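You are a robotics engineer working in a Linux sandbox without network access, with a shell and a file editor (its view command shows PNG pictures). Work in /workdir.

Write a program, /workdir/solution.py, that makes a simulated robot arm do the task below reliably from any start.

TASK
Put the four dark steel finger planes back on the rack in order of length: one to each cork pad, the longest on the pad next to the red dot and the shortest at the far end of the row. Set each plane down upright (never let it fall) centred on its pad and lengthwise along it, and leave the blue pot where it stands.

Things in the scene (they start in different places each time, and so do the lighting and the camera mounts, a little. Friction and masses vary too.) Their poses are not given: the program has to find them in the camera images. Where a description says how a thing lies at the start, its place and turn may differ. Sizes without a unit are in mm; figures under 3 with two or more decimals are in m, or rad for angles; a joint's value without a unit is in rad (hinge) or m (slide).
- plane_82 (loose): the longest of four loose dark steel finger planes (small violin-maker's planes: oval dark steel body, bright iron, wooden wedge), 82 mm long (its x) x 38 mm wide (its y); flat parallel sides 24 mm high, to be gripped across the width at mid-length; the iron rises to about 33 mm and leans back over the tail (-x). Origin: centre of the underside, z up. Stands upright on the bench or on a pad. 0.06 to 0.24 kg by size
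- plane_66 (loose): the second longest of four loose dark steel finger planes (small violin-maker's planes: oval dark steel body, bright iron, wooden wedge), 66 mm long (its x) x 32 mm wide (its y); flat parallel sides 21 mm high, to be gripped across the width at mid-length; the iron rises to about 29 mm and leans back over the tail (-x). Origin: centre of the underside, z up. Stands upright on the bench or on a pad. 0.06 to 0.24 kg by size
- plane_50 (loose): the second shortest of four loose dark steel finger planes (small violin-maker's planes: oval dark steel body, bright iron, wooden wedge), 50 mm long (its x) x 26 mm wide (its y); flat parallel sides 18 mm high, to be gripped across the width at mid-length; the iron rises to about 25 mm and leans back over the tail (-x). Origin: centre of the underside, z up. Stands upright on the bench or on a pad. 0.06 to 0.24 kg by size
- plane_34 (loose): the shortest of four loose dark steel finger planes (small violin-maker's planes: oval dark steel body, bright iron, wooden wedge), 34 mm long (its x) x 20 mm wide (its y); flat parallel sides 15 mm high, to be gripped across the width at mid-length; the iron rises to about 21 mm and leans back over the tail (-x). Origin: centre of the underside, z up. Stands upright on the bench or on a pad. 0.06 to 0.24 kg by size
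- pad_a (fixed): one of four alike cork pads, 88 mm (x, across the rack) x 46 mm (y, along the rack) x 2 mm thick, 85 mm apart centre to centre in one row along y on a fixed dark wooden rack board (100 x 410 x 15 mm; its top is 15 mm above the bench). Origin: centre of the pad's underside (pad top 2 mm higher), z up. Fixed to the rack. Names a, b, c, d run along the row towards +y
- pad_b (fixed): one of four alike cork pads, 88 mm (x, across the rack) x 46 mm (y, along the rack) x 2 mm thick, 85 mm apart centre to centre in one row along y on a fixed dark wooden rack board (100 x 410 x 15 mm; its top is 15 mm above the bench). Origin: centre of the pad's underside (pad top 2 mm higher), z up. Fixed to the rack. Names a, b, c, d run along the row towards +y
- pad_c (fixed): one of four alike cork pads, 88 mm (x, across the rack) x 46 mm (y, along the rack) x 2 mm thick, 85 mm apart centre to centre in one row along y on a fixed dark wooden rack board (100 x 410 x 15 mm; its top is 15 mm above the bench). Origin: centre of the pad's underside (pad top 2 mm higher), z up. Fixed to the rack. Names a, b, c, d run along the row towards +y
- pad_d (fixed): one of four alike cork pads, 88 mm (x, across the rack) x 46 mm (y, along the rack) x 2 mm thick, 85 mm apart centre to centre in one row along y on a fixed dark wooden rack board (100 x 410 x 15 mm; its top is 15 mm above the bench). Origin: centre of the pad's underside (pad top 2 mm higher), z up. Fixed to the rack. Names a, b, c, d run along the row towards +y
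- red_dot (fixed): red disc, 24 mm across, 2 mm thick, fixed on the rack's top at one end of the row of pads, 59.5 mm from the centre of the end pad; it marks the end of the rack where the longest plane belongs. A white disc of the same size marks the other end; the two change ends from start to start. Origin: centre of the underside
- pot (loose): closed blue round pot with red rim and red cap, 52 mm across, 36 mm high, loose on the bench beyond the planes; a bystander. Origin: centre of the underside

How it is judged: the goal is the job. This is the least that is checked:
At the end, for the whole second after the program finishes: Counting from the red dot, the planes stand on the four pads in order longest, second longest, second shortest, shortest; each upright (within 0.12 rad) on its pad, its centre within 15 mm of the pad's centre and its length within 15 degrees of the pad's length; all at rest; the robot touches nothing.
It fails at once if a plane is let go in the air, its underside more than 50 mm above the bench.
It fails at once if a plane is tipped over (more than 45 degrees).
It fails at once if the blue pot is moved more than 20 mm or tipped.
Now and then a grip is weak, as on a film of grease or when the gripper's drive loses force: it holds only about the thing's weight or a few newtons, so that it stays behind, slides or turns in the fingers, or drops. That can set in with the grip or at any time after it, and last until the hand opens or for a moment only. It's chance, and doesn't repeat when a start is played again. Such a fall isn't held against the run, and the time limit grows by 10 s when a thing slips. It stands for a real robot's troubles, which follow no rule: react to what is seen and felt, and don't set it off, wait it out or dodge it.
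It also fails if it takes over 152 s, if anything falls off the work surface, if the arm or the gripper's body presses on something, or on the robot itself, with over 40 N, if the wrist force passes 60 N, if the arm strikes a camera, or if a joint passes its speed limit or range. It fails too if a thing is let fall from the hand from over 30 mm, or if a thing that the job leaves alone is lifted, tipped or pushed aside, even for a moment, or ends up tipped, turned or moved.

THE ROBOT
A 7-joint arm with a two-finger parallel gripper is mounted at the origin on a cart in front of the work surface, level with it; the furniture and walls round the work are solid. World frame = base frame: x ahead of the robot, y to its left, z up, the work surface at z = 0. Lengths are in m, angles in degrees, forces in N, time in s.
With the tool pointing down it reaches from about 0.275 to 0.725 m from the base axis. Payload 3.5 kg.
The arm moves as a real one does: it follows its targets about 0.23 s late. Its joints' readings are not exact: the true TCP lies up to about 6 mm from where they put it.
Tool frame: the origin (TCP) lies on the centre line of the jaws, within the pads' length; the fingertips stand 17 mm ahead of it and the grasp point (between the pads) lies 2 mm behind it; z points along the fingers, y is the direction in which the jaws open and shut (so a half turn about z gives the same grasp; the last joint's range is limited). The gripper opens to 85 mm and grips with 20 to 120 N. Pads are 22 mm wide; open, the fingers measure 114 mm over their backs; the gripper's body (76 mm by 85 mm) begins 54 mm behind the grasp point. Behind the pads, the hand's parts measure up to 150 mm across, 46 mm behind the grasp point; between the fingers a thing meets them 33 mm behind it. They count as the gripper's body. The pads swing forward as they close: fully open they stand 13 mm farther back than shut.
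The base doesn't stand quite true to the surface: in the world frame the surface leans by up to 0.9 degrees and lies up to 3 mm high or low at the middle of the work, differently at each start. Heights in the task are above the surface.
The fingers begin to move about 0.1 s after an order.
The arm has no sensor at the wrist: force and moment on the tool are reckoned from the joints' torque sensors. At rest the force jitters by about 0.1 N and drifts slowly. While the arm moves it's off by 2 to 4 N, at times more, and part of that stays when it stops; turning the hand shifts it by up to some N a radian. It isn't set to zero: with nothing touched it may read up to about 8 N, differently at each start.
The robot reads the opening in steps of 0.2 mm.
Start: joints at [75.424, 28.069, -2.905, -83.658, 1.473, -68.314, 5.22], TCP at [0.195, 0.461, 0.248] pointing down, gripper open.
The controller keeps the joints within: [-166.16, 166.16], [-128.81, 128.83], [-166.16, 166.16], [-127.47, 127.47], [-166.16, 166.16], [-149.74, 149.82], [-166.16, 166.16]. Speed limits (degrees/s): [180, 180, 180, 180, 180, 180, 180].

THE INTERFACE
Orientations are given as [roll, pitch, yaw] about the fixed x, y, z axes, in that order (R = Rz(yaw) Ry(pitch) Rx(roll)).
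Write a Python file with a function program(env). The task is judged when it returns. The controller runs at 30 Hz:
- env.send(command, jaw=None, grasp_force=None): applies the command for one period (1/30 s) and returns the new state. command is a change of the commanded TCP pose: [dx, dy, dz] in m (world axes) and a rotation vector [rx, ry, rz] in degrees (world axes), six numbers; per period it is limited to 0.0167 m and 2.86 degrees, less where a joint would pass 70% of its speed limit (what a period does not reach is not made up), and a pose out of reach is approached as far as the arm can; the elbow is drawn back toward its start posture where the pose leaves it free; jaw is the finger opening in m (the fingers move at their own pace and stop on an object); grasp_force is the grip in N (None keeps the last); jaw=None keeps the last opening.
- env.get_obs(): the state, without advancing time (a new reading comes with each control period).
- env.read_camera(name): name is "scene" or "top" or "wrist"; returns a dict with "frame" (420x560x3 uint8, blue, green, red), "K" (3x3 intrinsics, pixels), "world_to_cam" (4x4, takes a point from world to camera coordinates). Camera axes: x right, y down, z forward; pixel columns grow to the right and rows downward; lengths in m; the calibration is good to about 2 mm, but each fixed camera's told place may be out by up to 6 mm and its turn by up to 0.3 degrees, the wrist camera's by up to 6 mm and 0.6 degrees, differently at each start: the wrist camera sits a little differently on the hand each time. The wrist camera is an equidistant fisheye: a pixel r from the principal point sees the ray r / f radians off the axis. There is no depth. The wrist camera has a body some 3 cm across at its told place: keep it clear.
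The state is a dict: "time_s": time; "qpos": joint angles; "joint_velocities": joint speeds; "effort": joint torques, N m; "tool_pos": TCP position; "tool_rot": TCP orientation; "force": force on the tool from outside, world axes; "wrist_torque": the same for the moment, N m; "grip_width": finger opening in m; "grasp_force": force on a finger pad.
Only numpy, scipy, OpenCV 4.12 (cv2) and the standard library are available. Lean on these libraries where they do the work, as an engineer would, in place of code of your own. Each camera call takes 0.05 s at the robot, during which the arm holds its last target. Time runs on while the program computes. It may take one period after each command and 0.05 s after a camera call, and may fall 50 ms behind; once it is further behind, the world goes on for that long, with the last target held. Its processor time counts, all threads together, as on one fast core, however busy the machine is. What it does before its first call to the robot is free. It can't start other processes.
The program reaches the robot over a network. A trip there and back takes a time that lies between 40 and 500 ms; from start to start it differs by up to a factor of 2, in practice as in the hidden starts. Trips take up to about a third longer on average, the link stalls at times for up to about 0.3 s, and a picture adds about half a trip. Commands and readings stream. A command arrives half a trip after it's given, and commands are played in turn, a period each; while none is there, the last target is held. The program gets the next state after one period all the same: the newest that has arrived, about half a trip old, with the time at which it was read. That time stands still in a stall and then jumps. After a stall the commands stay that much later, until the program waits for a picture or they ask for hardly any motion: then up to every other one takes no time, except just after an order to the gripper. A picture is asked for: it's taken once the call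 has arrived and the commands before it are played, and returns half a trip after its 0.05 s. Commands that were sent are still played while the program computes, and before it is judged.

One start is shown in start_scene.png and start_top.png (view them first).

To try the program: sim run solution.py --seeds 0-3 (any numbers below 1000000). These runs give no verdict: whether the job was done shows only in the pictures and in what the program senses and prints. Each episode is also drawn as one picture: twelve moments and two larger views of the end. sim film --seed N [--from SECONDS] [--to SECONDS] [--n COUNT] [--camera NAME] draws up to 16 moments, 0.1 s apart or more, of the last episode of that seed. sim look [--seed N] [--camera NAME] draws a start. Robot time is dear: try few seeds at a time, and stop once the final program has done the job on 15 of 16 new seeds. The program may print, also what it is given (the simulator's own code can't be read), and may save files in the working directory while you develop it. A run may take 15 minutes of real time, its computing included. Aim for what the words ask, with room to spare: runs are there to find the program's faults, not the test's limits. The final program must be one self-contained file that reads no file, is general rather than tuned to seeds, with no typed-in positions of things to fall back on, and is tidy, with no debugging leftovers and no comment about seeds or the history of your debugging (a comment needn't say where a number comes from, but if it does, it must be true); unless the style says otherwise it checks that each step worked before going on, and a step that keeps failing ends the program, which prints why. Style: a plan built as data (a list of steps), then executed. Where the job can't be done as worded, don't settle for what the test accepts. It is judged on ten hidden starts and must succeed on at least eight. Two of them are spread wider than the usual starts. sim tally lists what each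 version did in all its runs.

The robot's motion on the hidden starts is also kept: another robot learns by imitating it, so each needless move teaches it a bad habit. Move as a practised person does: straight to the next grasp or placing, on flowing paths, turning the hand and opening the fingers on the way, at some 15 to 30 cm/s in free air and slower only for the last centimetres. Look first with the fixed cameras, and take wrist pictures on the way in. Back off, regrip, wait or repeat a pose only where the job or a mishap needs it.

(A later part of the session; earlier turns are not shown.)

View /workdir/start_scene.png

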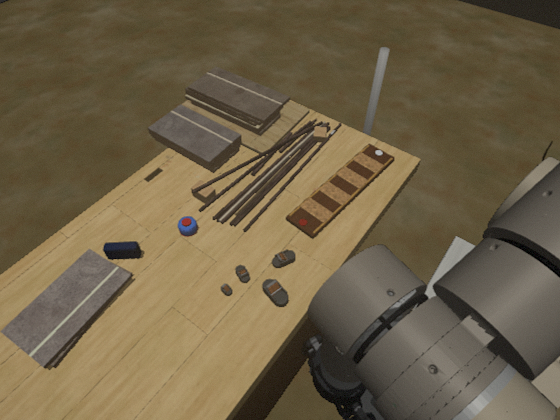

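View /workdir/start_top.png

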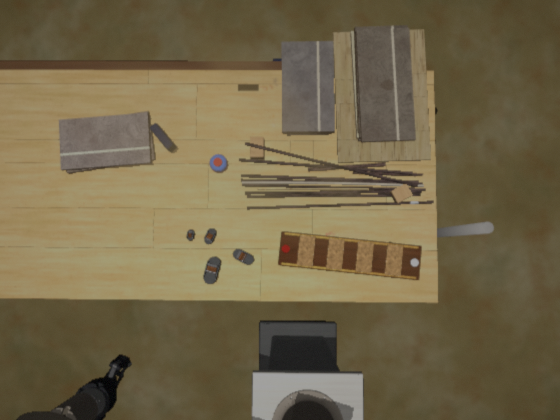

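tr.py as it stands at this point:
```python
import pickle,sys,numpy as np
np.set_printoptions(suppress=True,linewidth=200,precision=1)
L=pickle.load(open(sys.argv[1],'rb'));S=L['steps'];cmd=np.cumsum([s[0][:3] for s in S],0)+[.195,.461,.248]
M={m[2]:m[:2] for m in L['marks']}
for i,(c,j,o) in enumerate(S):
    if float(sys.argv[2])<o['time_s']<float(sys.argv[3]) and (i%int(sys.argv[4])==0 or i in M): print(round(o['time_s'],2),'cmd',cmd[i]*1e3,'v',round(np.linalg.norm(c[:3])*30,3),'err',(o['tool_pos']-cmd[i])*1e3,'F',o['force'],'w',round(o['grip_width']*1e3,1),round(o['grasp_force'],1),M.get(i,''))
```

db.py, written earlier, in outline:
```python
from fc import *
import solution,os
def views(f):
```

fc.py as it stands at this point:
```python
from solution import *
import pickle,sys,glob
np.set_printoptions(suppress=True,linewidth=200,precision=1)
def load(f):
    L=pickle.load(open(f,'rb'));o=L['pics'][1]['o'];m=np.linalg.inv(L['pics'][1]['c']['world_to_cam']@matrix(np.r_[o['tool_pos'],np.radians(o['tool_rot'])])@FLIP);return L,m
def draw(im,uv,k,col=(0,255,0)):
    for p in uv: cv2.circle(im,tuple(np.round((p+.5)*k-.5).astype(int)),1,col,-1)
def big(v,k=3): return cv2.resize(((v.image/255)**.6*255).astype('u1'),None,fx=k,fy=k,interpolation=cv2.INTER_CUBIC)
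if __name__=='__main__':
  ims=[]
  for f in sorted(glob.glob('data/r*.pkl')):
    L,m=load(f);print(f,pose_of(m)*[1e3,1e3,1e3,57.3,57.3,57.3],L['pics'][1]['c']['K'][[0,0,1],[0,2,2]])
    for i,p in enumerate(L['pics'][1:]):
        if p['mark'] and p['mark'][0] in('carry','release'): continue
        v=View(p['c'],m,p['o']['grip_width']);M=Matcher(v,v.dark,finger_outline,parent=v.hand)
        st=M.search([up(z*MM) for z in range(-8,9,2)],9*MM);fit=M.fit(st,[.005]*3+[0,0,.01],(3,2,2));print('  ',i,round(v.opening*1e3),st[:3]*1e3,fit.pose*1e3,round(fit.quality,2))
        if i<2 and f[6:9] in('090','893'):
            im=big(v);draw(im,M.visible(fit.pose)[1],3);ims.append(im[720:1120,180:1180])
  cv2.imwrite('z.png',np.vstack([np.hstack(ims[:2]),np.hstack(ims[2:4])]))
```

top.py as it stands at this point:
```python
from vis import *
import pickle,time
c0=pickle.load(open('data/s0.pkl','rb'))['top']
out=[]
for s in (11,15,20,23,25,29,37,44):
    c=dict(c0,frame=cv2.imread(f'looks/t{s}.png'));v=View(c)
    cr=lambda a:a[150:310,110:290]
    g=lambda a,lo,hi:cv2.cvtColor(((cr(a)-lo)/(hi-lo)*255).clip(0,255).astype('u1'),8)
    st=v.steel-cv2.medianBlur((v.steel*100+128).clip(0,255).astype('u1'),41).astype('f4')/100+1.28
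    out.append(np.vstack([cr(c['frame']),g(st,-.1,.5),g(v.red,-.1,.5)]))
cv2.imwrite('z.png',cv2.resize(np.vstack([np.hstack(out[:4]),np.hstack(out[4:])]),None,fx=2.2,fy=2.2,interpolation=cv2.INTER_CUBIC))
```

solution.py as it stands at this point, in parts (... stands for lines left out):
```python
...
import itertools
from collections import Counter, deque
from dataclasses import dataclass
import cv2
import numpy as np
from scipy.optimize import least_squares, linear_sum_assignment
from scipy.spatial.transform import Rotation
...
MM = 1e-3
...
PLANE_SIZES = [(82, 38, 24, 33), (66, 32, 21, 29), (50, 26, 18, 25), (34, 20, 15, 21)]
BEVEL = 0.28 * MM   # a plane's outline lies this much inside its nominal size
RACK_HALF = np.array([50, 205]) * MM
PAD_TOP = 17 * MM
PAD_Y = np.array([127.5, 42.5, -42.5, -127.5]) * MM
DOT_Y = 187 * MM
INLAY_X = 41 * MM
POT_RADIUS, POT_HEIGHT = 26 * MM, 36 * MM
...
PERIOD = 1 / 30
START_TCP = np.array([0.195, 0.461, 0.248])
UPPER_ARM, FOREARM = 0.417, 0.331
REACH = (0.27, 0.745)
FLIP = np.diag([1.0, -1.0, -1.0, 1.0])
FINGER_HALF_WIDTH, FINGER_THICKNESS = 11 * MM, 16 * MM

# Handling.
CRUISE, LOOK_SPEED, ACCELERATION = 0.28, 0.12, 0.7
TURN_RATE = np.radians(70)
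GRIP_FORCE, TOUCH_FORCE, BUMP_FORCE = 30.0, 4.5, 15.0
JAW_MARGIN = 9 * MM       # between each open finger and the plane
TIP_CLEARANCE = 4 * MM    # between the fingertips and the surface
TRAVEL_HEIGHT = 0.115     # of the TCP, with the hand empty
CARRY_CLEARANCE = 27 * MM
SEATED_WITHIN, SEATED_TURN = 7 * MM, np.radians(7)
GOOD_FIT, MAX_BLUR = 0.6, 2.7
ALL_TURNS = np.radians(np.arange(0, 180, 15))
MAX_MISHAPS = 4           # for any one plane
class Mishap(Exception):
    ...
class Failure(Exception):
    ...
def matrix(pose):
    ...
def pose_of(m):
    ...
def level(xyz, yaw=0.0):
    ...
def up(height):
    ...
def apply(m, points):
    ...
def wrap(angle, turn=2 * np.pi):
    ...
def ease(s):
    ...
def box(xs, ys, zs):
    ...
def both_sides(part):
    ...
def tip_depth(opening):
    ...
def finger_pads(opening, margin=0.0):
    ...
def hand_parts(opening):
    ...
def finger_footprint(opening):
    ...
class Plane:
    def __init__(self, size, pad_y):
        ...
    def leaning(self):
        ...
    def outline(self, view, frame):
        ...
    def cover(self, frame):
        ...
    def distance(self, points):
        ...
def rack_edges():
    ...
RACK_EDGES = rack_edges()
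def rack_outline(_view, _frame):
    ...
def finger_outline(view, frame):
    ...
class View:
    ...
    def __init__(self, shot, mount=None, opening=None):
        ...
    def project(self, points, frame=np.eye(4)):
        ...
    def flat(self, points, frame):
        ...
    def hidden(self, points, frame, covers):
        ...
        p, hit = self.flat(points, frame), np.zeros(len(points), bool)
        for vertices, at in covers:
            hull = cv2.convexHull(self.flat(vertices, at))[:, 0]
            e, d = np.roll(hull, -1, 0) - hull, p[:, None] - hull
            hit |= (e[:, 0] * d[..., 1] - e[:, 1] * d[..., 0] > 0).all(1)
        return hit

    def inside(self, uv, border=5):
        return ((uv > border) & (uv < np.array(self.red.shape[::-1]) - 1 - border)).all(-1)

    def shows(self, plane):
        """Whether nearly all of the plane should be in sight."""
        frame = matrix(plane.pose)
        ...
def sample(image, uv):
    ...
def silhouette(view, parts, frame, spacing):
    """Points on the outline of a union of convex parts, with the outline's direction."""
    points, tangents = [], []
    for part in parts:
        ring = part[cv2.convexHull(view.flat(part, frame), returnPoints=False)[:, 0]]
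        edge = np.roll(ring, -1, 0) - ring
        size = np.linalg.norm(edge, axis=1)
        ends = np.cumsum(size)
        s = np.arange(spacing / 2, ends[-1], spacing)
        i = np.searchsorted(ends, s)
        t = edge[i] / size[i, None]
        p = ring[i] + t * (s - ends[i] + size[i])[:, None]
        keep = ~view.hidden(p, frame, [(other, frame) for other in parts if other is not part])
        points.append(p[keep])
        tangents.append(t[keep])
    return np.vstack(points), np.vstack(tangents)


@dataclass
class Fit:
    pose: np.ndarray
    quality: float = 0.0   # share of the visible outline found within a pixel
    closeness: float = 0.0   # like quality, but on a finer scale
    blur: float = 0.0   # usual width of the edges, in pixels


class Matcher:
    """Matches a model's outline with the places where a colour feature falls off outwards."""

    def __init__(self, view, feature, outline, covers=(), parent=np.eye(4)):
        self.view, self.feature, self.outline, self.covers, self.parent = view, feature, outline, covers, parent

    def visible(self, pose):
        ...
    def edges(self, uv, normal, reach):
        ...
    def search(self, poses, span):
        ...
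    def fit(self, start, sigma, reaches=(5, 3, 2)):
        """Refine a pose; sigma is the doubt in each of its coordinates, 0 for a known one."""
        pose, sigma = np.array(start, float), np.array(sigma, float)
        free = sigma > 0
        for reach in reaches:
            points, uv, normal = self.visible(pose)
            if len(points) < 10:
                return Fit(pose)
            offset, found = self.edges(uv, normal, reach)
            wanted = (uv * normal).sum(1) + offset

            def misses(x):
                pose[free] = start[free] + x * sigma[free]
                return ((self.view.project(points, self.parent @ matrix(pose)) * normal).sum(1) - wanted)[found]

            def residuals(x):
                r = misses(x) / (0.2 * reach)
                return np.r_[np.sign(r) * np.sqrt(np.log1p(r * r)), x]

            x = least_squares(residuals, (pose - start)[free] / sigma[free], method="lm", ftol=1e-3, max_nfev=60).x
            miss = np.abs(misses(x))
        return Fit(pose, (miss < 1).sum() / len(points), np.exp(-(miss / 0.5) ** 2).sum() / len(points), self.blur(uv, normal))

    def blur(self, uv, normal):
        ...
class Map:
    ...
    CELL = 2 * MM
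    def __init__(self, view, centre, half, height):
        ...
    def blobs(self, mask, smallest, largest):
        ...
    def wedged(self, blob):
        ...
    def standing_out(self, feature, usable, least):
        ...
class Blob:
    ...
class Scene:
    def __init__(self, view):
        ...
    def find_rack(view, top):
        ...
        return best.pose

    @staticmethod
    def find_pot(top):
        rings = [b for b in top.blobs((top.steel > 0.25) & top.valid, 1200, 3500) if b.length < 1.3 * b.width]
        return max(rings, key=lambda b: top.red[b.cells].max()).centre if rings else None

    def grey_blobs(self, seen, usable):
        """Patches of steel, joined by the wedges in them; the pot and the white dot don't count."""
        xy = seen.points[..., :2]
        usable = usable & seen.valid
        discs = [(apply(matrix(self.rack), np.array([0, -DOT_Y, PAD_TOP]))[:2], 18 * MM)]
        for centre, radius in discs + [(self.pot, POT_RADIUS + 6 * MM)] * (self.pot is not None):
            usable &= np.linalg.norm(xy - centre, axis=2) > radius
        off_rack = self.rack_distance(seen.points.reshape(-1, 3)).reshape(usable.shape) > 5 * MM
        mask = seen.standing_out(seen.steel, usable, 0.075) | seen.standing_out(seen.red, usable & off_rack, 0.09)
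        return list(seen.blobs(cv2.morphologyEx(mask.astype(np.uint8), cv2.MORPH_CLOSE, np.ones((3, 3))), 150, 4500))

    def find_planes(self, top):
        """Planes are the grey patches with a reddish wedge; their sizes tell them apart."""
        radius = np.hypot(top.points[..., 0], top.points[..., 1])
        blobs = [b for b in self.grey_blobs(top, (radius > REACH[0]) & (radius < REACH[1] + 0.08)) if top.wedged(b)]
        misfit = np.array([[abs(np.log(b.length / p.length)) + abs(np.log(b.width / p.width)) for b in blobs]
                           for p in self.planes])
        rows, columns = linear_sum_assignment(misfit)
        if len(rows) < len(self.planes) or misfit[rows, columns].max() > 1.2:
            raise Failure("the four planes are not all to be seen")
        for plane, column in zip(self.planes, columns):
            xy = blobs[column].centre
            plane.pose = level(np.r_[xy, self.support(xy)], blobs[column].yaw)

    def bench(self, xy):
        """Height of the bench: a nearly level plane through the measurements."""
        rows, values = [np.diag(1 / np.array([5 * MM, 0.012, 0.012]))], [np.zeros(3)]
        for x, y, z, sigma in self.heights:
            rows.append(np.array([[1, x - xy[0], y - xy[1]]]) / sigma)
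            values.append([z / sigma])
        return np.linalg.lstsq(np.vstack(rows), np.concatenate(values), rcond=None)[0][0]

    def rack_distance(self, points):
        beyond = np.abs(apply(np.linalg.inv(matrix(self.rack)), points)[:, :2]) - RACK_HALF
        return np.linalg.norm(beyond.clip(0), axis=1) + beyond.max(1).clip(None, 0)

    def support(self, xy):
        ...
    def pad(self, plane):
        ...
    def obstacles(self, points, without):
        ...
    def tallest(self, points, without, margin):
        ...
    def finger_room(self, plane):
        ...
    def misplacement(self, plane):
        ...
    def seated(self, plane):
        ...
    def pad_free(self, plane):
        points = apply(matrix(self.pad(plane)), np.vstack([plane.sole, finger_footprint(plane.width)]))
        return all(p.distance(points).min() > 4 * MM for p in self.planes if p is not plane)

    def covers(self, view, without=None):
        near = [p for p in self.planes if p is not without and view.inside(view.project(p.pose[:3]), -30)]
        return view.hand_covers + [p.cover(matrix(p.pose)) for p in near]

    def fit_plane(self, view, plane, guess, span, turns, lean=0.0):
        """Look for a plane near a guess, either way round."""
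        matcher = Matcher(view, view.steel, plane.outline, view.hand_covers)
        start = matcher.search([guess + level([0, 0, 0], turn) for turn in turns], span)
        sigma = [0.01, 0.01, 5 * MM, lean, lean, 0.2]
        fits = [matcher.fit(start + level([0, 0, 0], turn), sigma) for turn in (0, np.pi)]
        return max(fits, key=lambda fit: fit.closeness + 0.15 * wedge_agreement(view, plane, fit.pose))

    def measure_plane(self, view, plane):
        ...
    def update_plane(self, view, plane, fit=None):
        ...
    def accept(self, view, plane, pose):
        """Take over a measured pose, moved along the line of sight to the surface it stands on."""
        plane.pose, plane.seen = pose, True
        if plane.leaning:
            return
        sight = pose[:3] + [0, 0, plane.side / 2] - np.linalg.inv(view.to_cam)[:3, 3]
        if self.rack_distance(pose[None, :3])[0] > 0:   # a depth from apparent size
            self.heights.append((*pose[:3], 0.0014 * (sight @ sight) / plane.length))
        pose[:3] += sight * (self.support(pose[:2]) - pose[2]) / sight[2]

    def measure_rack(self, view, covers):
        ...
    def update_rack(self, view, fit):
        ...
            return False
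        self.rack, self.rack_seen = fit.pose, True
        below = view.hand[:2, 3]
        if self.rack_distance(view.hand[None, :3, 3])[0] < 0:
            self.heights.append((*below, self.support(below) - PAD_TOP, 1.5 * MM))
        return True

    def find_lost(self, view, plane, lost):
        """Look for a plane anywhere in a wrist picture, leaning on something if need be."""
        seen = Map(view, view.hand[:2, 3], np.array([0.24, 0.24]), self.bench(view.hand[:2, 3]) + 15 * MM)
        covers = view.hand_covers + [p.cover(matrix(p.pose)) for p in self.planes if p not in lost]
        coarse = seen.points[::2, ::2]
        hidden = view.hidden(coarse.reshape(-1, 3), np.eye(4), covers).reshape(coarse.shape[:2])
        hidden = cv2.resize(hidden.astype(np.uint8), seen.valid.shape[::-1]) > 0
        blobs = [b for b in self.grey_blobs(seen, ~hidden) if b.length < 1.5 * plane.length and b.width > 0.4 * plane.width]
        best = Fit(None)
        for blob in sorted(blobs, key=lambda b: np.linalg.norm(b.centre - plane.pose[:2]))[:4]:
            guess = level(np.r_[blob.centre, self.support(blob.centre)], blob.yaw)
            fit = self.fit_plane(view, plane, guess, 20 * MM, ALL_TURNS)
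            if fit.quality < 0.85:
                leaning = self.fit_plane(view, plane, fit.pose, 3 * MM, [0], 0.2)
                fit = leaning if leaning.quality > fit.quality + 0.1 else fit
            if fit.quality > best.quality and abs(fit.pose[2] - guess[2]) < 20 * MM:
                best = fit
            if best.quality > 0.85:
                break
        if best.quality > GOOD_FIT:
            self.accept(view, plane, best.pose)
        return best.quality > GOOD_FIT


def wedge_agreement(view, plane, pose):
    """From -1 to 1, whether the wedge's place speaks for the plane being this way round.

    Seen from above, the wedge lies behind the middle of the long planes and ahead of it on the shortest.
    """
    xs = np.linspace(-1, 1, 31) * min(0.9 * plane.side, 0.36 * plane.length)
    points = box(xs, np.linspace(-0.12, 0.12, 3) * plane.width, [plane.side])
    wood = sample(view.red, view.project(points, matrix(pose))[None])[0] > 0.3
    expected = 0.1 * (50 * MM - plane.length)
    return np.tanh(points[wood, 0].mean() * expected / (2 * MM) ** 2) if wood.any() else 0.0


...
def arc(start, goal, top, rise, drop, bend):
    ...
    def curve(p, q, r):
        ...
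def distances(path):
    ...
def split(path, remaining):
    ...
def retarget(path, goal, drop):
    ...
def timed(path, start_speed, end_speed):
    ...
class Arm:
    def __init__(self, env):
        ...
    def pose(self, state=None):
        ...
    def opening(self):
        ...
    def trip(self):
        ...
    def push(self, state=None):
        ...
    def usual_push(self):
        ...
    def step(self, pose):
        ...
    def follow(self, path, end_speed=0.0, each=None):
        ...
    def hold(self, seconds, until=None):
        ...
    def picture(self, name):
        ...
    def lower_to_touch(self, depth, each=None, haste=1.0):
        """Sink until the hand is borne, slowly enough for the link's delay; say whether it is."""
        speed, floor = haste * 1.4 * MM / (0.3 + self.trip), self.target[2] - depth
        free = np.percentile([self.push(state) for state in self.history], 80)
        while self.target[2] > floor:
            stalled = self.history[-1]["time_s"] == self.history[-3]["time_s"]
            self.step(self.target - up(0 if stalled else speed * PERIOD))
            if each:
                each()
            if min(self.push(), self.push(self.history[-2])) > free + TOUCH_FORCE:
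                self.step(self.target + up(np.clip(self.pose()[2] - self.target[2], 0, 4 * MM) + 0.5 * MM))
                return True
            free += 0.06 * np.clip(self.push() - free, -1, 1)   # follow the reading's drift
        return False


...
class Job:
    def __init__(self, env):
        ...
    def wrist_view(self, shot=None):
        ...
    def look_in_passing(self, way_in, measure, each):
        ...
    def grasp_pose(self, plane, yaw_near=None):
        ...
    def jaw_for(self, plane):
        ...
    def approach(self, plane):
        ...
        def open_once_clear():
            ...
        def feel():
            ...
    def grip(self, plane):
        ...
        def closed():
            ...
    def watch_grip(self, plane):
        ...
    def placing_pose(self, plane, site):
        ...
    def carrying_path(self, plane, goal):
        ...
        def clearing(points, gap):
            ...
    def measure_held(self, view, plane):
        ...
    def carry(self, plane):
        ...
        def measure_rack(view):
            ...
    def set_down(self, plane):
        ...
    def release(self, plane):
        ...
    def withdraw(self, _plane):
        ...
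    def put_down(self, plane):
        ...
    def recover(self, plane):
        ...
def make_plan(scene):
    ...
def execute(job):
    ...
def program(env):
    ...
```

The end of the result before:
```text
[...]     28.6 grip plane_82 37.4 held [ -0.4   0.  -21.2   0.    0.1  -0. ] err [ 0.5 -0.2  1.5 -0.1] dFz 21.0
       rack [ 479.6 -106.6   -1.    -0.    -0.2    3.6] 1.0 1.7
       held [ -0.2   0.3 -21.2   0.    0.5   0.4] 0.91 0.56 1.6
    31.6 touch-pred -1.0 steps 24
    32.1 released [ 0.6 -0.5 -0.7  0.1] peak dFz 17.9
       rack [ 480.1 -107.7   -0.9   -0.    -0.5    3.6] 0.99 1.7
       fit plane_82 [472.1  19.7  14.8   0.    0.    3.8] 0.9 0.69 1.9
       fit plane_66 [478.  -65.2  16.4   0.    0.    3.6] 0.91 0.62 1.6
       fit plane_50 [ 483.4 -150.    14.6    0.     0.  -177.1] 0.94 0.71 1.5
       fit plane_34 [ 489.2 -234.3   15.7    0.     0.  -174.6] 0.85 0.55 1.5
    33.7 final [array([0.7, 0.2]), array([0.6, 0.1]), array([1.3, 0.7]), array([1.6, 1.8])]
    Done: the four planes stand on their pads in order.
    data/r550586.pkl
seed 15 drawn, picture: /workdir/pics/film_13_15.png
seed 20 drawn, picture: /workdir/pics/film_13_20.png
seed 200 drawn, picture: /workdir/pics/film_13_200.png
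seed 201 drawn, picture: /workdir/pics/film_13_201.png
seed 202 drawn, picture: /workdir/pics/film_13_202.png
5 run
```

```bash
cd /workdir; cat > pv2.py <<'E'
import pickle,sys,cv2,numpy as np
P=pickle.load(open(f'data/{sys.argv[1]}.pkl','rb'))['pics'];o=[P[int(i)]['c']['frame'] for i in sys.argv[2:]];o+=[o[0]*0]*(-len(o)%3)
cv2.imwrite('z.png',np.vstack([np.hstack(o[i:i+3]) for i in range(0,len(o),3)]))
E
python3 pv2.py r824975 -6 -5 -4 -3 -2 -1; python3 tr.py data/r824975.pkl 21.7 23.6 2
```

View /workdir/z.png

```text
21.71 cmd [472.3 178.7  21.1] v 0.0 err [-0.3 -0.4  4. ] F [ 2.7 10.1  7.9] w 50.0 0.0 
21.77 cmd [472.3 178.7  21.1] v 0.0 err [-0.4 -0.5  2.4] F [3.  9.2 8.4] w 46.5 0.0 
21.84 cmd [472.3 178.7  21.1] v 0.0 err [-0.6 -0.6  1.6] F [3.7 9.2 8.3] w 36.7 0.0 
21.91 cmd [472.3 178.7  21.1] v 0.0 err [-0.1 -0.4  1.6] F [ 6.2 10.2  7.4] w 31.2 30.9 
21.98 cmd [472.3 178.7  21.1] v 0.0 err [-0.3 -0.5  1.5] F [ 3.2 11.1 20.2] w 31.2 32.5 
22.01 cmd [472.3 178.7  21.9] v 0.023 err [-0.3 -0.5  0.7] F [ 1.8 10.6 23.3] w 31.4 32.8 ('carry', 'plane_66')
22.04 cmd [472.3 178.7  22.7] v 0.023 err [-0.3 -0.5 -0.1] F [ 1.9 10.4 20.5] w 31.2 32.5 
22.11 cmd [472.3 178.7  26.6] v 0.066 err [-0.7 -0.6 -4.7] F [ 3.3  9.9 11.3] w 31.2 31.7 
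22.18 cmd [472.3 178.6  32.5] v 0.097 err [ -1.2  -0.7 -10.9] F [3.3 9.3 9.1] w 31.9 8.7 
22.23 cmd [472.4 177.3  41.1] v 0.142 err [ -1.3   0.6 -19.4] F [3.  9.4 7.3] w 31.9 8.0 
22.3 cmd [472.9 172.6  51.4] v 0.178 err [ -2.2   5.2 -29. ] F [3.5 9.  6.2] w 31.9 7.7 
22.38 cmd [473.7 164.1  59.7] v 0.182 err [ -3.7  13.4 -33.8] F [2.7 8.5 5.9] w 31.9 6.9 
22.44 cmd [474.9 151.6  65.1] v 0.216 err [ -4.4  25.6 -33.1] F [2.6 9.5 6.2] w 31.9 5.3 
22.51 cmd [476.4 135.5  67.6] v 0.256 err [ -5.2  40.5 -27.1] F [ 2.5 10.6  5.7] w 29.7 0.0 
22.57 cmd [477.3 126.4  67.8] v 0.0 err [ -4.7  45.6 -18.4] F [ 1.8 10.6  6.1] w 19.1 0.0 ('recover', 'plane_66')
22.64 cmd [477.3 126.4  67.8] v 0.0 err [ -1.8  37.8 -10.3] F [ 2.4 10.8  8. ] w 8.3 0.0 
22.71 cmd [477.3 126.4  67.8] v 0.0 err [ 0.2 26.  -4.7] F [3.3 9.3 7.7] w 0.3 0.0 
22.77 cmd [477.3 126.4  67.8] v 0.0 err [ 0.5 12.8 -2. ] F [2.4 7.9 7.6] w 0.0 0.0 
22.83 cmd [477.3 126.4  67.8] v 0.0 err [ 0.1  6.  -1.1] F [0.8 8.3 8.2] w 0.0 0.0 
22.91 cmd [477.3 126.4  67.8] v 0.0 err [-0.3  2.9 -0.8] F [1.7 8.7 7.6] w 8.3 0.0 
22.98 cmd [477.3 126.4  67.8] v 0.0 err [-0.3  1.9 -0.6] F [1.9 9.1 8. ] w 18.3 0.0 
23.04 cmd [477.3 126.4  69.3] v 0.024 err [-0.4  1.3 -2. ] F [2.  9.3 8. ] w 28.2 0.0 
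23.1 cmd [477.3 126.4  73.3] v 0.066 err [-0.5  0.8 -5.8] F [1.8 9.3 7.7] w 37.0 0.0 
23.18 cmd [477.3 126.4  79.3] v 0.098 err [ -0.7   0.3 -11.6] F [1.5 9.3 7.5] w 48.1 0.0 
23.24 cmd [477.3 126.4  88. ] v 0.143 err [ -1.2  -0.2 -19.7] F [ 1.9 10.1  7.4] w 50.0 0.0 
23.31 cmd [477.3 126.4  99.9] v 0.189 err [ -2.1  -1.  -29.9] F [2.7 9.1 6.1] w 50.0 0.0 
23.38 cmd [477.2 127.1 114.4] v 0.226 err [ -2.4  -2.4 -40.9] F [2.5 9.3 5.7] w 50.0 0.0 
23.44 cmd [476.7 130.6 126.9] v 0.183 err [ -1.4  -5.9 -47.1] F [3.1 8.3 5.3] w 50.0 0.0 
23.51 cmd [475.9 136.7 135. ] v 0.145 err [ -0.  -11.5 -46.4] F [2.1 8.3 6.6] w 50.0 0.0 
23.57 cmd [474.7 145.3 139.2] v 0.149 err [  1.5 -19.4 -39.7] F [2.8 7.8 7.4] w 50.0 0.0
```

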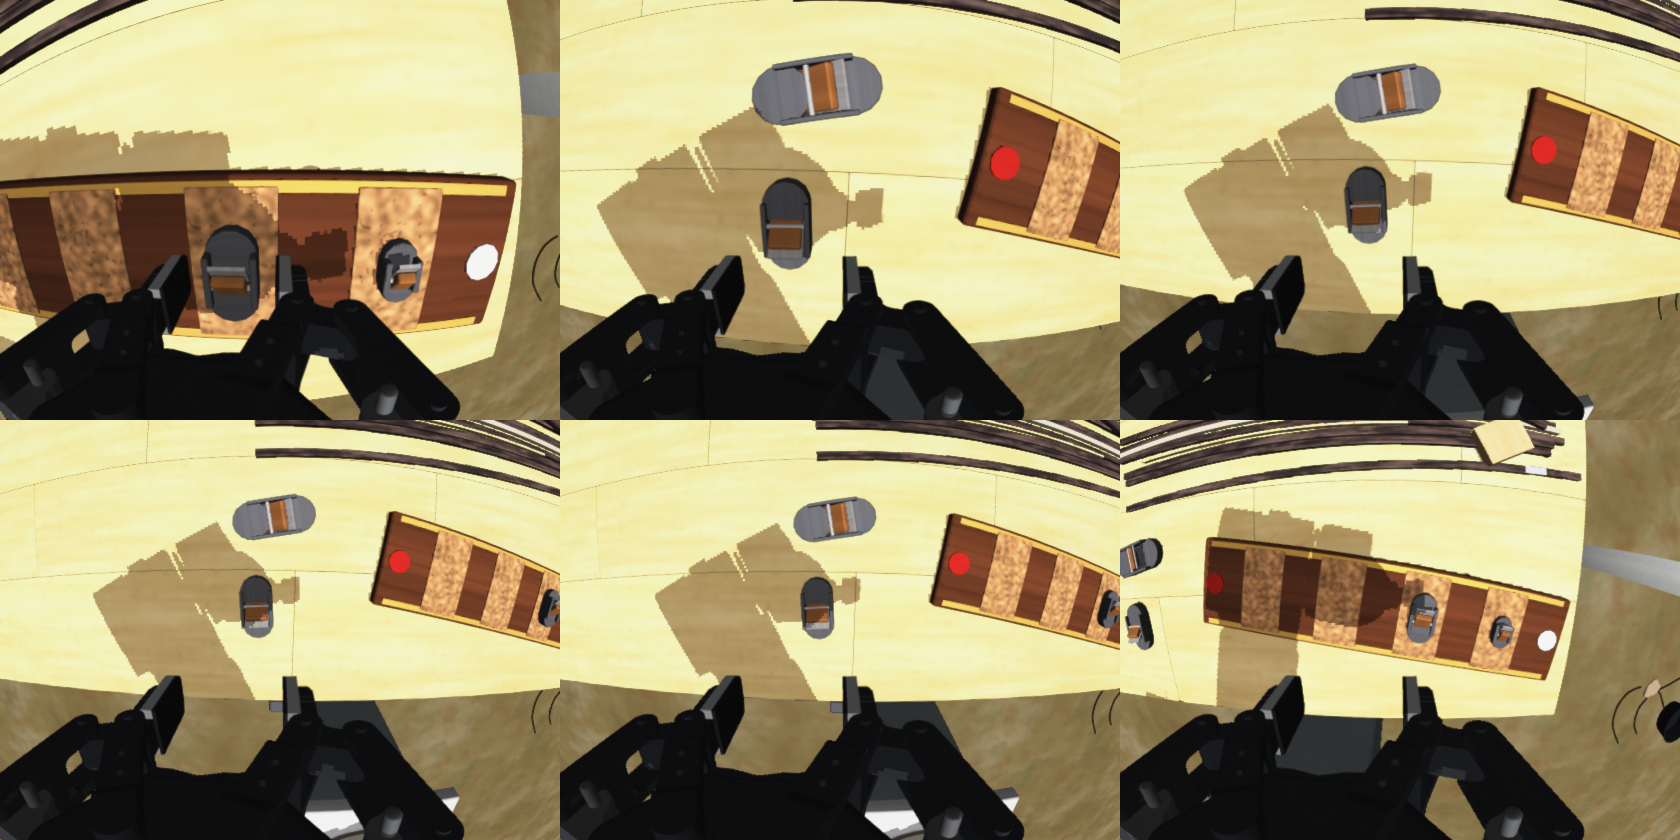

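```bash
cd /workdir; python3 - <<'E'
s=open('solution.py').read()
def rep(a,b,n=1):
    global s
    assert s.count(a)>=1,a
    s=s.replace(a,b)
def between(a,b,new):
    global s
    i=s.index(a);j=s.index(b,i);s=s[:i]+new+s[j:]
between("    def find_lost","def wedge_agreement",'''    def find_lost(self, view, plane, lost):
        """Search for a plane from below the hand outwards; it may lean on something."""
        covers = view.hand_covers + [p.cover(matrix(p.pose)) for p in self.planes if p not in lost]
        blanked = Matcher(view, view.blanked(view.steel, covers), plane.outline)
        offsets = sorted(itertools.product(np.arange(-2, 3) * 60 * MM, repeat=2), key=np.linalg.norm)
        best = Fit(None)
        for xy in [plane.pose[:2]] + list(view.hand[:2, 3] + offsets):
            start = blanked.search([level(np.r_[xy, self.support(xy)], turn) for turn in ALL_TURNS], 33 * MM)
            for height in {self.bench(start[:2]), self.support(start[:2])}:
                guess = level(np.r_[start[:2], height], start[5])
                fit = self.fit_plane(view, plane, guess, 10 * MM, [0], covers=covers)
                if 0.35 < fit.quality < 0.85:
                    leaning = self.fit_plane(view, plane, fit.pose, 3 * MM, [0], 0.2, covers)
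                    fit = leaning if leaning.quality > fit.quality + 0.1 else fit
                if fit.quality > best.quality and fit.count > 45 and abs(fit.pose[2] - height) < 20 * MM:
                    best = fit
            if best.quality > 0.85:
                break
        if best.quality > GOOD_FIT:
            self.accept(view, plane, best.pose)
        return best.quality > GOOD_FIT


''')
rep("span, turns, lean=0.0):","span, turns, lean=0.0, covers=None):")
rep('''either way round."""
        matcher = Matcher(view, view.steel, plane.outline, view.hand_covers)''','''either way round."""
        matcher = Matcher(view, view.steel, plane.outline, covers or view.hand_covers)''')
between("    quality: float = 0.0","class Matcher",'''    count: int = 0           # outline points found within a pixel
    quality: float = 0.0     # their share of the visible outline
    closeness: float = 0.0   # like quality, but on a finer scale
    blur: float = 0.0        # usual width of the edges, in pixels


''')
rep('''        return Fit(pose, (miss < 1).sum() / len(points), np.exp(-(miss / 0.5) ** 2).sum() / len(points), self.blur(uv, normal))''','''        count, near = (miss < 1).sum(), np.exp(-(miss / 0.5) ** 2).sum()
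        return Fit(pose, count, count / len(points), near / len(points), self.blur(uv, normal))''')
rep('''    def inside(self, uv''','''    def blanked(self, feature, covers):
        """The feature with the covers painted out."""
        feature, plain = feature.copy(), float(np.median(feature[::8, ::8]))
        for vertices, at in covers:
            cv2.fillConvexPoly(feature, cv2.convexHull(self.project(vertices, at).astype(np.int32)), plain)
        return feature

    def inside(self, uv''')
open('solution.py','w').write(s)
E
cat > t4.py <<'E'
from db import *
import time
for f in sorted(glob.glob('data/r*.pkl')):
    L=views(f);sc=Scene(View(L['pics'][0]['c']));P={p.name:p for p in sc.planes};marks=L['marks'];out=[]
    for p in L['pics'][2:]:
        v=p['v'];mk=p['mark'];pl=P.get(mk[1])
        if mk[0]=='carry': sc.update_rack(v,sc.measure_rack(v,sc.covers(v,pl)))
        if mk[0]=='release': pl.pose=sc.pad(pl)
        if mk[0] in('approach','recover','withdraw'):
            for q in ([pl] if pl else sc.planes):
                if not v.shows(q) or not sc.update_plane(v,q): continue
                true=q.pose.copy();q.pose=q.pose+[0,.3,0,0,0,1];t=time.process_time();ok=sc.find_lost(v,q,[q])
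                out.append((q.name[-2:],int(ok),round(np.linalg.norm(q.pose[:2]-true[:2])*1e3),int(q.leaning),round(time.process_time()-t,1)));q.pose=true
    print(f,out)
E
python3 t4.py; python3 tr.py data/r893677.pkl 6.4 8.3 2
```

```text
data/r090154.pkl [('34', 1, 2, 0, 1.1), ('50', 1, 1, 0, 0.1), ('66', 1, 1, 1, 0.1), ('82', 1, 0, 0, 0.1), ('82', 1, 0, 0, 0.4), ('66', 1, 0, 0, 0.1), ('50', 1, 0, 0, 0.9), ('34', 0, 300, 0, 1.4)]
data/r117431.pkl [('34', 1, 3, 1, 0.2), ('50', 1, 0, 0, 0.2), ('66', 1, 0, 0, 0.2), ('82', 1, 0, 0, 0.2), ('82', 1, 0, 0, 0.3), ('66', 1, 0, 0, 0.1), ('50', 1, 0, 0, 0.7), ('34', 0, 300, 0, 1.3)]
data/r166299.pkl [('50', 1, 0, 0, 0.3), ('66', 1, 0, 0, 0.2), ('82', 1, 0, 0, 0.2), ('82', 1, 0, 0, 0.5), ('66', 1, 0, 0, 0.1), ('50', 1, 0, 0, 1.0), ('34', 0, 300, 0, 1.4)]
data/r257207.pkl [('34', 1, 0, 0, 0.2), ('50', 1, 0, 0, 0.2), ('66', 1, 0, 0, 0.2), ('82', 1, 0, 0, 0.2), ('82', 1, 0, 0, 0.4), ('66', 1, 0, 0, 0.1), ('50', 1, 0, 0, 1.2), ('34', 1, 179, 0, 1.5)]
data/r375067.pkl [('82', 1, 0, 0, 0.2), ('66', 1, 0, 0, 0.2), ('50', 1, 0, 0, 0.2), ('34', 1, 0, 0, 0.2), ('34', 1, 0, 0, 0.1), ('34', 1, 0, 0, 0.1), ('82', 1, 177, 1, 2.0), ('66', 1, 0, 0, 0.9), ('50', 1, 0, 0, 0.4), ('34', 1, 0, 0, 0.4)]
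data/r550586.pkl [('34', 1, 0, 0, 0.4), ('50', 1, 0, 0, 0.2), ('66', 1, 0, 0, 0.2), ('82', 1, 0, 0, 0.2), ('82', 1, 0, 0, 0.5), ('66', 1, 0, 0, 0.1), ('50', 1, 0, 0, 1.3), ('34', 0, 300, 0, 1.6)]
data/r597423.pkl [('34', 1, 0, 0, 0.4), ('50', 1, 0, 0, 0.2), ('66', 1, 0, 0, 0.2), ('82', 1, 0, 0, 0.1), ('82', 1, 0, 0, 0.4), ('66', 1, 0, 0, 0.3), ('50', 1, 0, 0, 1.0), ('34', 0, 300, 0, 1.3)]
data/r824975.pkl [('34', 1, 0, 0, 0.4), ('34', 1, 1, 0, 0.1), ('50', 1, 0, 0, 0.1), ('66', 1, 0, 0, 0.1), ('66', 1, 0, 0, 0.1), ('66', 1, 0, 0, 0.1), ('66', 1, 0, 0, 0.1), ('66', 0, 300, 0, 1.7)]
data/r893677.pkl [('34', 1, 0, 0, 0.2), ('50', 1, 0, 0, 0.2), ('82', 1, 0, 0, 0.2), ('82', 1, 0, 0, 0.4), ('66', 1, 0, 0, 0.1), ('50', 1, 0, 0, 1.1), ('34', 1, 166, 1, 1.2)]
6.65 cmd [ 448.7 -128.2   43.2] v 0.004 err [-0.5  1.3  5.3] F [11.1 -4.5  0.6] w 18.9 30.4 
6.72 cmd [ 448.7 -128.2   43. ] v 0.004 err [-0.4  0.7  4.7] F [10.9 -4.   0.7] w 18.9 30.4 
6.79 cmd [ 448.7 -128.2   42.7] v 0.004 err [0.1 0.2 4.3] F [11.  -3.2  1.2] w 18.9 30.5 
6.86 cmd [ 448.7 -128.2   42.5] v 0.004 err [0.1 0.1 3.5] F [11.  -3.6  0.8] w 18.9 30.4 
6.91 cmd [ 448.7 -128.2   42.2] v 0.004 err [-0.1  0.1  2.9] F [10.8 -3.6  0.3] w 18.9 30.4 
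6.97 cmd [ 448.7 -128.2   42. ] v 0.004 err [-0.3  0.   2.4] F [10.4 -3.4  0.5] w 18.9 30.4 
7.04 cmd [ 448.7 -128.2   41.7] v 0.004 err [-0.3 -0.1  2.3] F [10.2 -3.5  0.7] w 18.9 30.4 
7.12 cmd [ 448.7 -128.2   41.5] v 0.004 err [-0.3 -0.3  2.2] F [10.3 -3.8  0.9] w 18.9 30.4 
7.19 cmd [ 448.7 -128.2   41.2] v 0.004 err [-0.4 -0.3  2.2] F [10.1 -3.7  0.9] w 18.9 30.4 
7.26 cmd [ 448.7 -128.2   40.9] v 0.004 err [-0.4 -0.4  2.1] F [10.2 -4.   0.8] w 18.9 30.4 
7.33 cmd [ 448.7 -128.2   40.7] v 0.004 err [-0.5 -0.4  2.1] F [10.  -4.1  0.5] w 18.9 30.4 
7.39 cmd [ 448.7 -128.2   40.4] v 0.004 err [-0.5 -0.4  2. ] F [10.1 -4.   0.6] w 18.9 30.5 
7.46 cmd [ 448.7 -128.2   40.2] v 0.004 err [-0.5 -0.4  2.1] F [ 9.4 -3.   5. ] w 18.9 30.9 
7.52 cmd [ 448.7 -128.2   39.9] v 0.004 err [-0.5 -0.4  2.3] F [ 8.3 -1.9 10.8] w 18.9 31.6 
7.59 cmd [ 448.7 -128.2   42.7] v 0.0 err [-0.5 -0.5 -0.6] F [ 7.4 -0.7 17. ] w 18.9 32.3 ('release', 'plane_34')
7.64 cmd [ 448.7 -128.2   42.7] v 0.0 err [-0.5 -0.5 -0.6] F [ 6.9  0.2 21.2] w 18.9 32.8 
7.72 cmd [ 448.7 -128.2   42.7] v 0.0 err [-0.5 -0.5 -0.7] F [ 5.7  1.8 28.4] w 18.9 33.6 
7.79 cmd [ 448.7 -128.2   42.7] v 0.0 err [-0.5 -0.5 -0.7] F [ 4.9  3.  34.3] w 18.9 34.3 
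8.22 cmd [ 448.7 -128.2   43.5] v 0.023 err [-0.2 -0.7 -1.2] F [10.4 -2.8  0.7] w 38.0 0.0 ('approach', 'plane_50')
8.28 cmd [ 448.7 -128.2   46. ] v 0.053 err [-0.3 -0.6 -3.6] F [10.  -2.7  0.6] w 38.0 0.0
```

```bash
cd /workdir; python3 - <<'E'
s=open('solution.py').read()
def rep(a,b,n=1):
    global s
    assert s.count(a)>=1,a
    s=s.replace(a,b)
def between(a,b,new):
    global s
    i=s.index(a);j=s.index(b,i);s=s[:i]+new+s[j:]
rep("if 0.35 < fit.quality < 0.85:","if 0.3 < fit.quality < 0.85 and self.may_lean(plane, fit.pose):")
rep("                if fit.quality > best.quality and fit.count > 45 and abs(fit.pose[2] - height) < 20 * MM:\n","                credible = fit.count > 45 and abs(fit.pose[2] - height) < 20 * MM and has_colours(view, plane, fit.pose)\n                if credible and fit.quality > best.quality:\n")
rep('''    def find_lost(''','''    def may_lean(self, plane, pose):
        """Whether a plane in this place lies across the rack's edge or against another plane."""
        points = apply(matrix(pose), plane.sole)
        edge = self.rack_distance(points)
        return edge.min() < 0 < edge.max() or any(p.distance(points).min() < 0 for p in self.planes if p is not plane)

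    def find_lost(''')
rep('''def wedge_agreement''','''def has_colours(view, plane, pose):
    """Whether the picture shows steel at the plane's ends and a wooden wedge between."""
    line = box(np.linspace(-0.42, 0.42, 22) * plane.length, [0], [0.8 * plane.side])
    uv = view.project(line, matrix(pose))[None]
    steel, red = sample(view.steel, uv)[0], sample(view.red, uv)[0]
    return (steel > -0.2).mean() > 0.3 and (red[3:-3] > 0.3).any()


def wedge_agreement''')
rep('''        if plane.leaning:
            return
''','''        if plane.leaning:
            pose[2] = max(pose[2], self.bench(pose[:2]))
            return
''')
rep("30.0, 4.5, 15.0","20.0, 4.0, 15.0")
rep("haste * 1.4 * MM / (0.3 + self.trip)","haste * 1.3 * MM / (0.38 + self.trip)")
rep("haste=1.6","haste=1.8")
# the map is now used for the top picture alone
between("    def grey_blobs","    def bench(",'''    def find_planes(self, top):
        """Planes are the grey patches with a reddish wedge; their sizes tell them apart."""
        xy = top.points[..., :2]
        usable = top.valid & (np.linalg.norm(xy, axis=2) > REACH[0]) & (np.linalg.norm(xy, axis=2) < REACH[1] + 0.08)
        usable &= np.linalg.norm(xy - apply(matrix(self.rack), np.array([0, -DOT_Y, PAD_TOP]))[:2], axis=2) > 18 * MM
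        if self.pot is not None:
            usable &= np.linalg.norm(xy - self.pot, axis=2) > POT_RADIUS + 6 * MM
        off_rack = self.rack_distance(top.points.reshape(-1, 3)).reshape(usable.shape) > 5 * MM
        mask = top.standing_out(top.steel, usable, 0.075) | top.standing_out(top.red, usable & off_rack, 0.09)
        mask = cv2.morphologyEx(mask.astype(np.uint8), cv2.MORPH_CLOSE, np.ones((3, 3)))
        blobs = [blob for blob in top.blobs(mask, 150, 4500) if top.wedged(blob)]
        misfit = np.array([[abs(np.log(b.length / p.length)) + abs(np.log(b.width / p.width)) for b in blobs]
                           for p in self.planes])
        rows, columns = linear_sum_assignment(misfit)
        if len(rows) < len(self.planes) or misfit[rows, columns].max() > 1.2:
            raise Failure("the four planes are not all to be seen")
        for plane, column in zip(self.planes, columns):
            centre = blobs[column].centre
            plane.pose = level(np.r_[centre, self.support(centre)], blobs[column].yaw)

''')
open('solution.py','w').write(s)
E
python3 t4.py
cat > t5.py <<'E'
from solution import *
import pickle
c0=pickle.load(open('data/s0.pkl','rb'))['top'];o=[]
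for s in (24,55,75,78,90,93,95,81):
    f=cv2.imread(f'looks/t{s}.png');v=View(dict(c0,frame=f));sc=Scene(v);im=cv2.resize(f,None,fx=1.6,fy=1.6)
    for p,col in zip(sc.planes,[(0,0,255),(0,255,0),(255,0,0),(255,0,255)]): cv2.polylines(im,[cv2.convexHull((v.project(p.sole+[0,0,.012],matrix(p.pose))*1.6+1).astype('i4'))],True,col)
    o.append(im[220:520,160:660])
cv2.imwrite('z.png',np.vstack([np.hstack(o[:4]),np.hstack(o[4:])]))
E
python3 t5.py
```

View /workdir/z.png

```text
data/r090154.pkl [('34', 1, 2, 0, 1.1), ('50', 1, 1, 0, 0.1), ('66', 1, 0, 0, 1.2), ('82', 1, 0, 0, 0.1), ('82', 1, 0, 0, 0.4), ('66', 1, 0, 0, 0.1), ('50', 1, 0, 0, 0.9), ('34', 0, 300, 0, 1.3)]
data/r117431.pkl [('34', 1, 1, 0, 0.4), ('50', 1, 0, 0, 0.2), ('66', 1, 0, 0, 0.2), ('82', 1, 0, 0, 0.2), ('82', 1, 0, 0, 0.3), ('66', 1, 0, 0, 0.1), ('50', 1, 0, 0, 0.8), ('34', 0, 300, 0, 1.2)]
data/r166299.pkl [('50', 1, 0, 0, 0.3), ('66', 1, 0, 0, 0.2), ('82', 1, 0, 0, 0.2), ('82', 1, 0, 0, 0.5), ('66', 1, 0, 0, 0.1), ('50', 1, 0, 0, 0.9), ('34', 0, 300, 0, 1.3)]
data/r257207.pkl [('34', 1, 0, 0, 0.2), ('50', 1, 0, 0, 0.2), ('66', 1, 0, 0, 0.2), ('82', 1, 0, 0, 0.2), ('82', 1, 0, 0, 0.4), ('66', 1, 0, 0, 0.1), ('50', 1, 0, 0, 1.3), ('34', 0, 300, 0, 1.4)]
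data/r375067.pkl [('82', 1, 0, 0, 0.2), ('66', 1, 0, 0, 0.2), ('50', 1, 0, 0, 0.2), ('34', 1, 0, 0, 0.2), ('34', 1, 0, 0, 0.1), ('34', 1, 0, 0, 0.1), ('82', 0, 300, 0, 1.9), ('66', 1, 0, 0, 0.9), ('50', 1, 0, 0, 0.3), ('34', 1, 0, 0, 0.4)]
data/r550586.pkl [('34', 1, 0, 0, 0.4), ('50', 1, 0, 0, 0.2), ('66', 1, 0, 0, 0.2), ('82', 1, 0, 0, 0.2), ('82', 1, 0, 0, 0.4), ('66', 1, 0, 0, 0.1), ('50', 1, 0, 0, 1.3), ('34', 0, 300, 0, 1.5)]
data/r597423.pkl [('34', 1, 0, 0, 0.4), ('50', 1, 0, 0, 0.2), ('66', 1, 0, 0, 0.2), ('82', 1, 0, 0, 0.1), ('82', 1, 0, 0, 0.3), ('66', 1, 0, 0, 0.2), ('50', 1, 0, 0, 0.9), ('34', 0, 300, 0, 1.1)]
data/r824975.pkl [('34', 1, 0, 0, 0.4), ('34', 1, 1, 0, 0.1), ('50', 1, 0, 0, 0.1), ('66', 1, 0, 0, 0.1), ('66', 1, 0, 0, 0.1), ('66', 1, 0, 0, 0.1), ('66', 1, 0, 0, 0.1), ('66', 0, 300, 0, 1.4)]
data/r893677.pkl [('34', 1, 0, 0, 0.2), ('50', 1, 0, 0, 0.2), ('82', 1, 0, 0, 0.2), ('82', 1, 0, 0, 0.3), ('66', 1, 0, 0, 0.1), ('50', 1, 0, 0, 0.9), ('34', 0, 300, 0, 0.9)]
```

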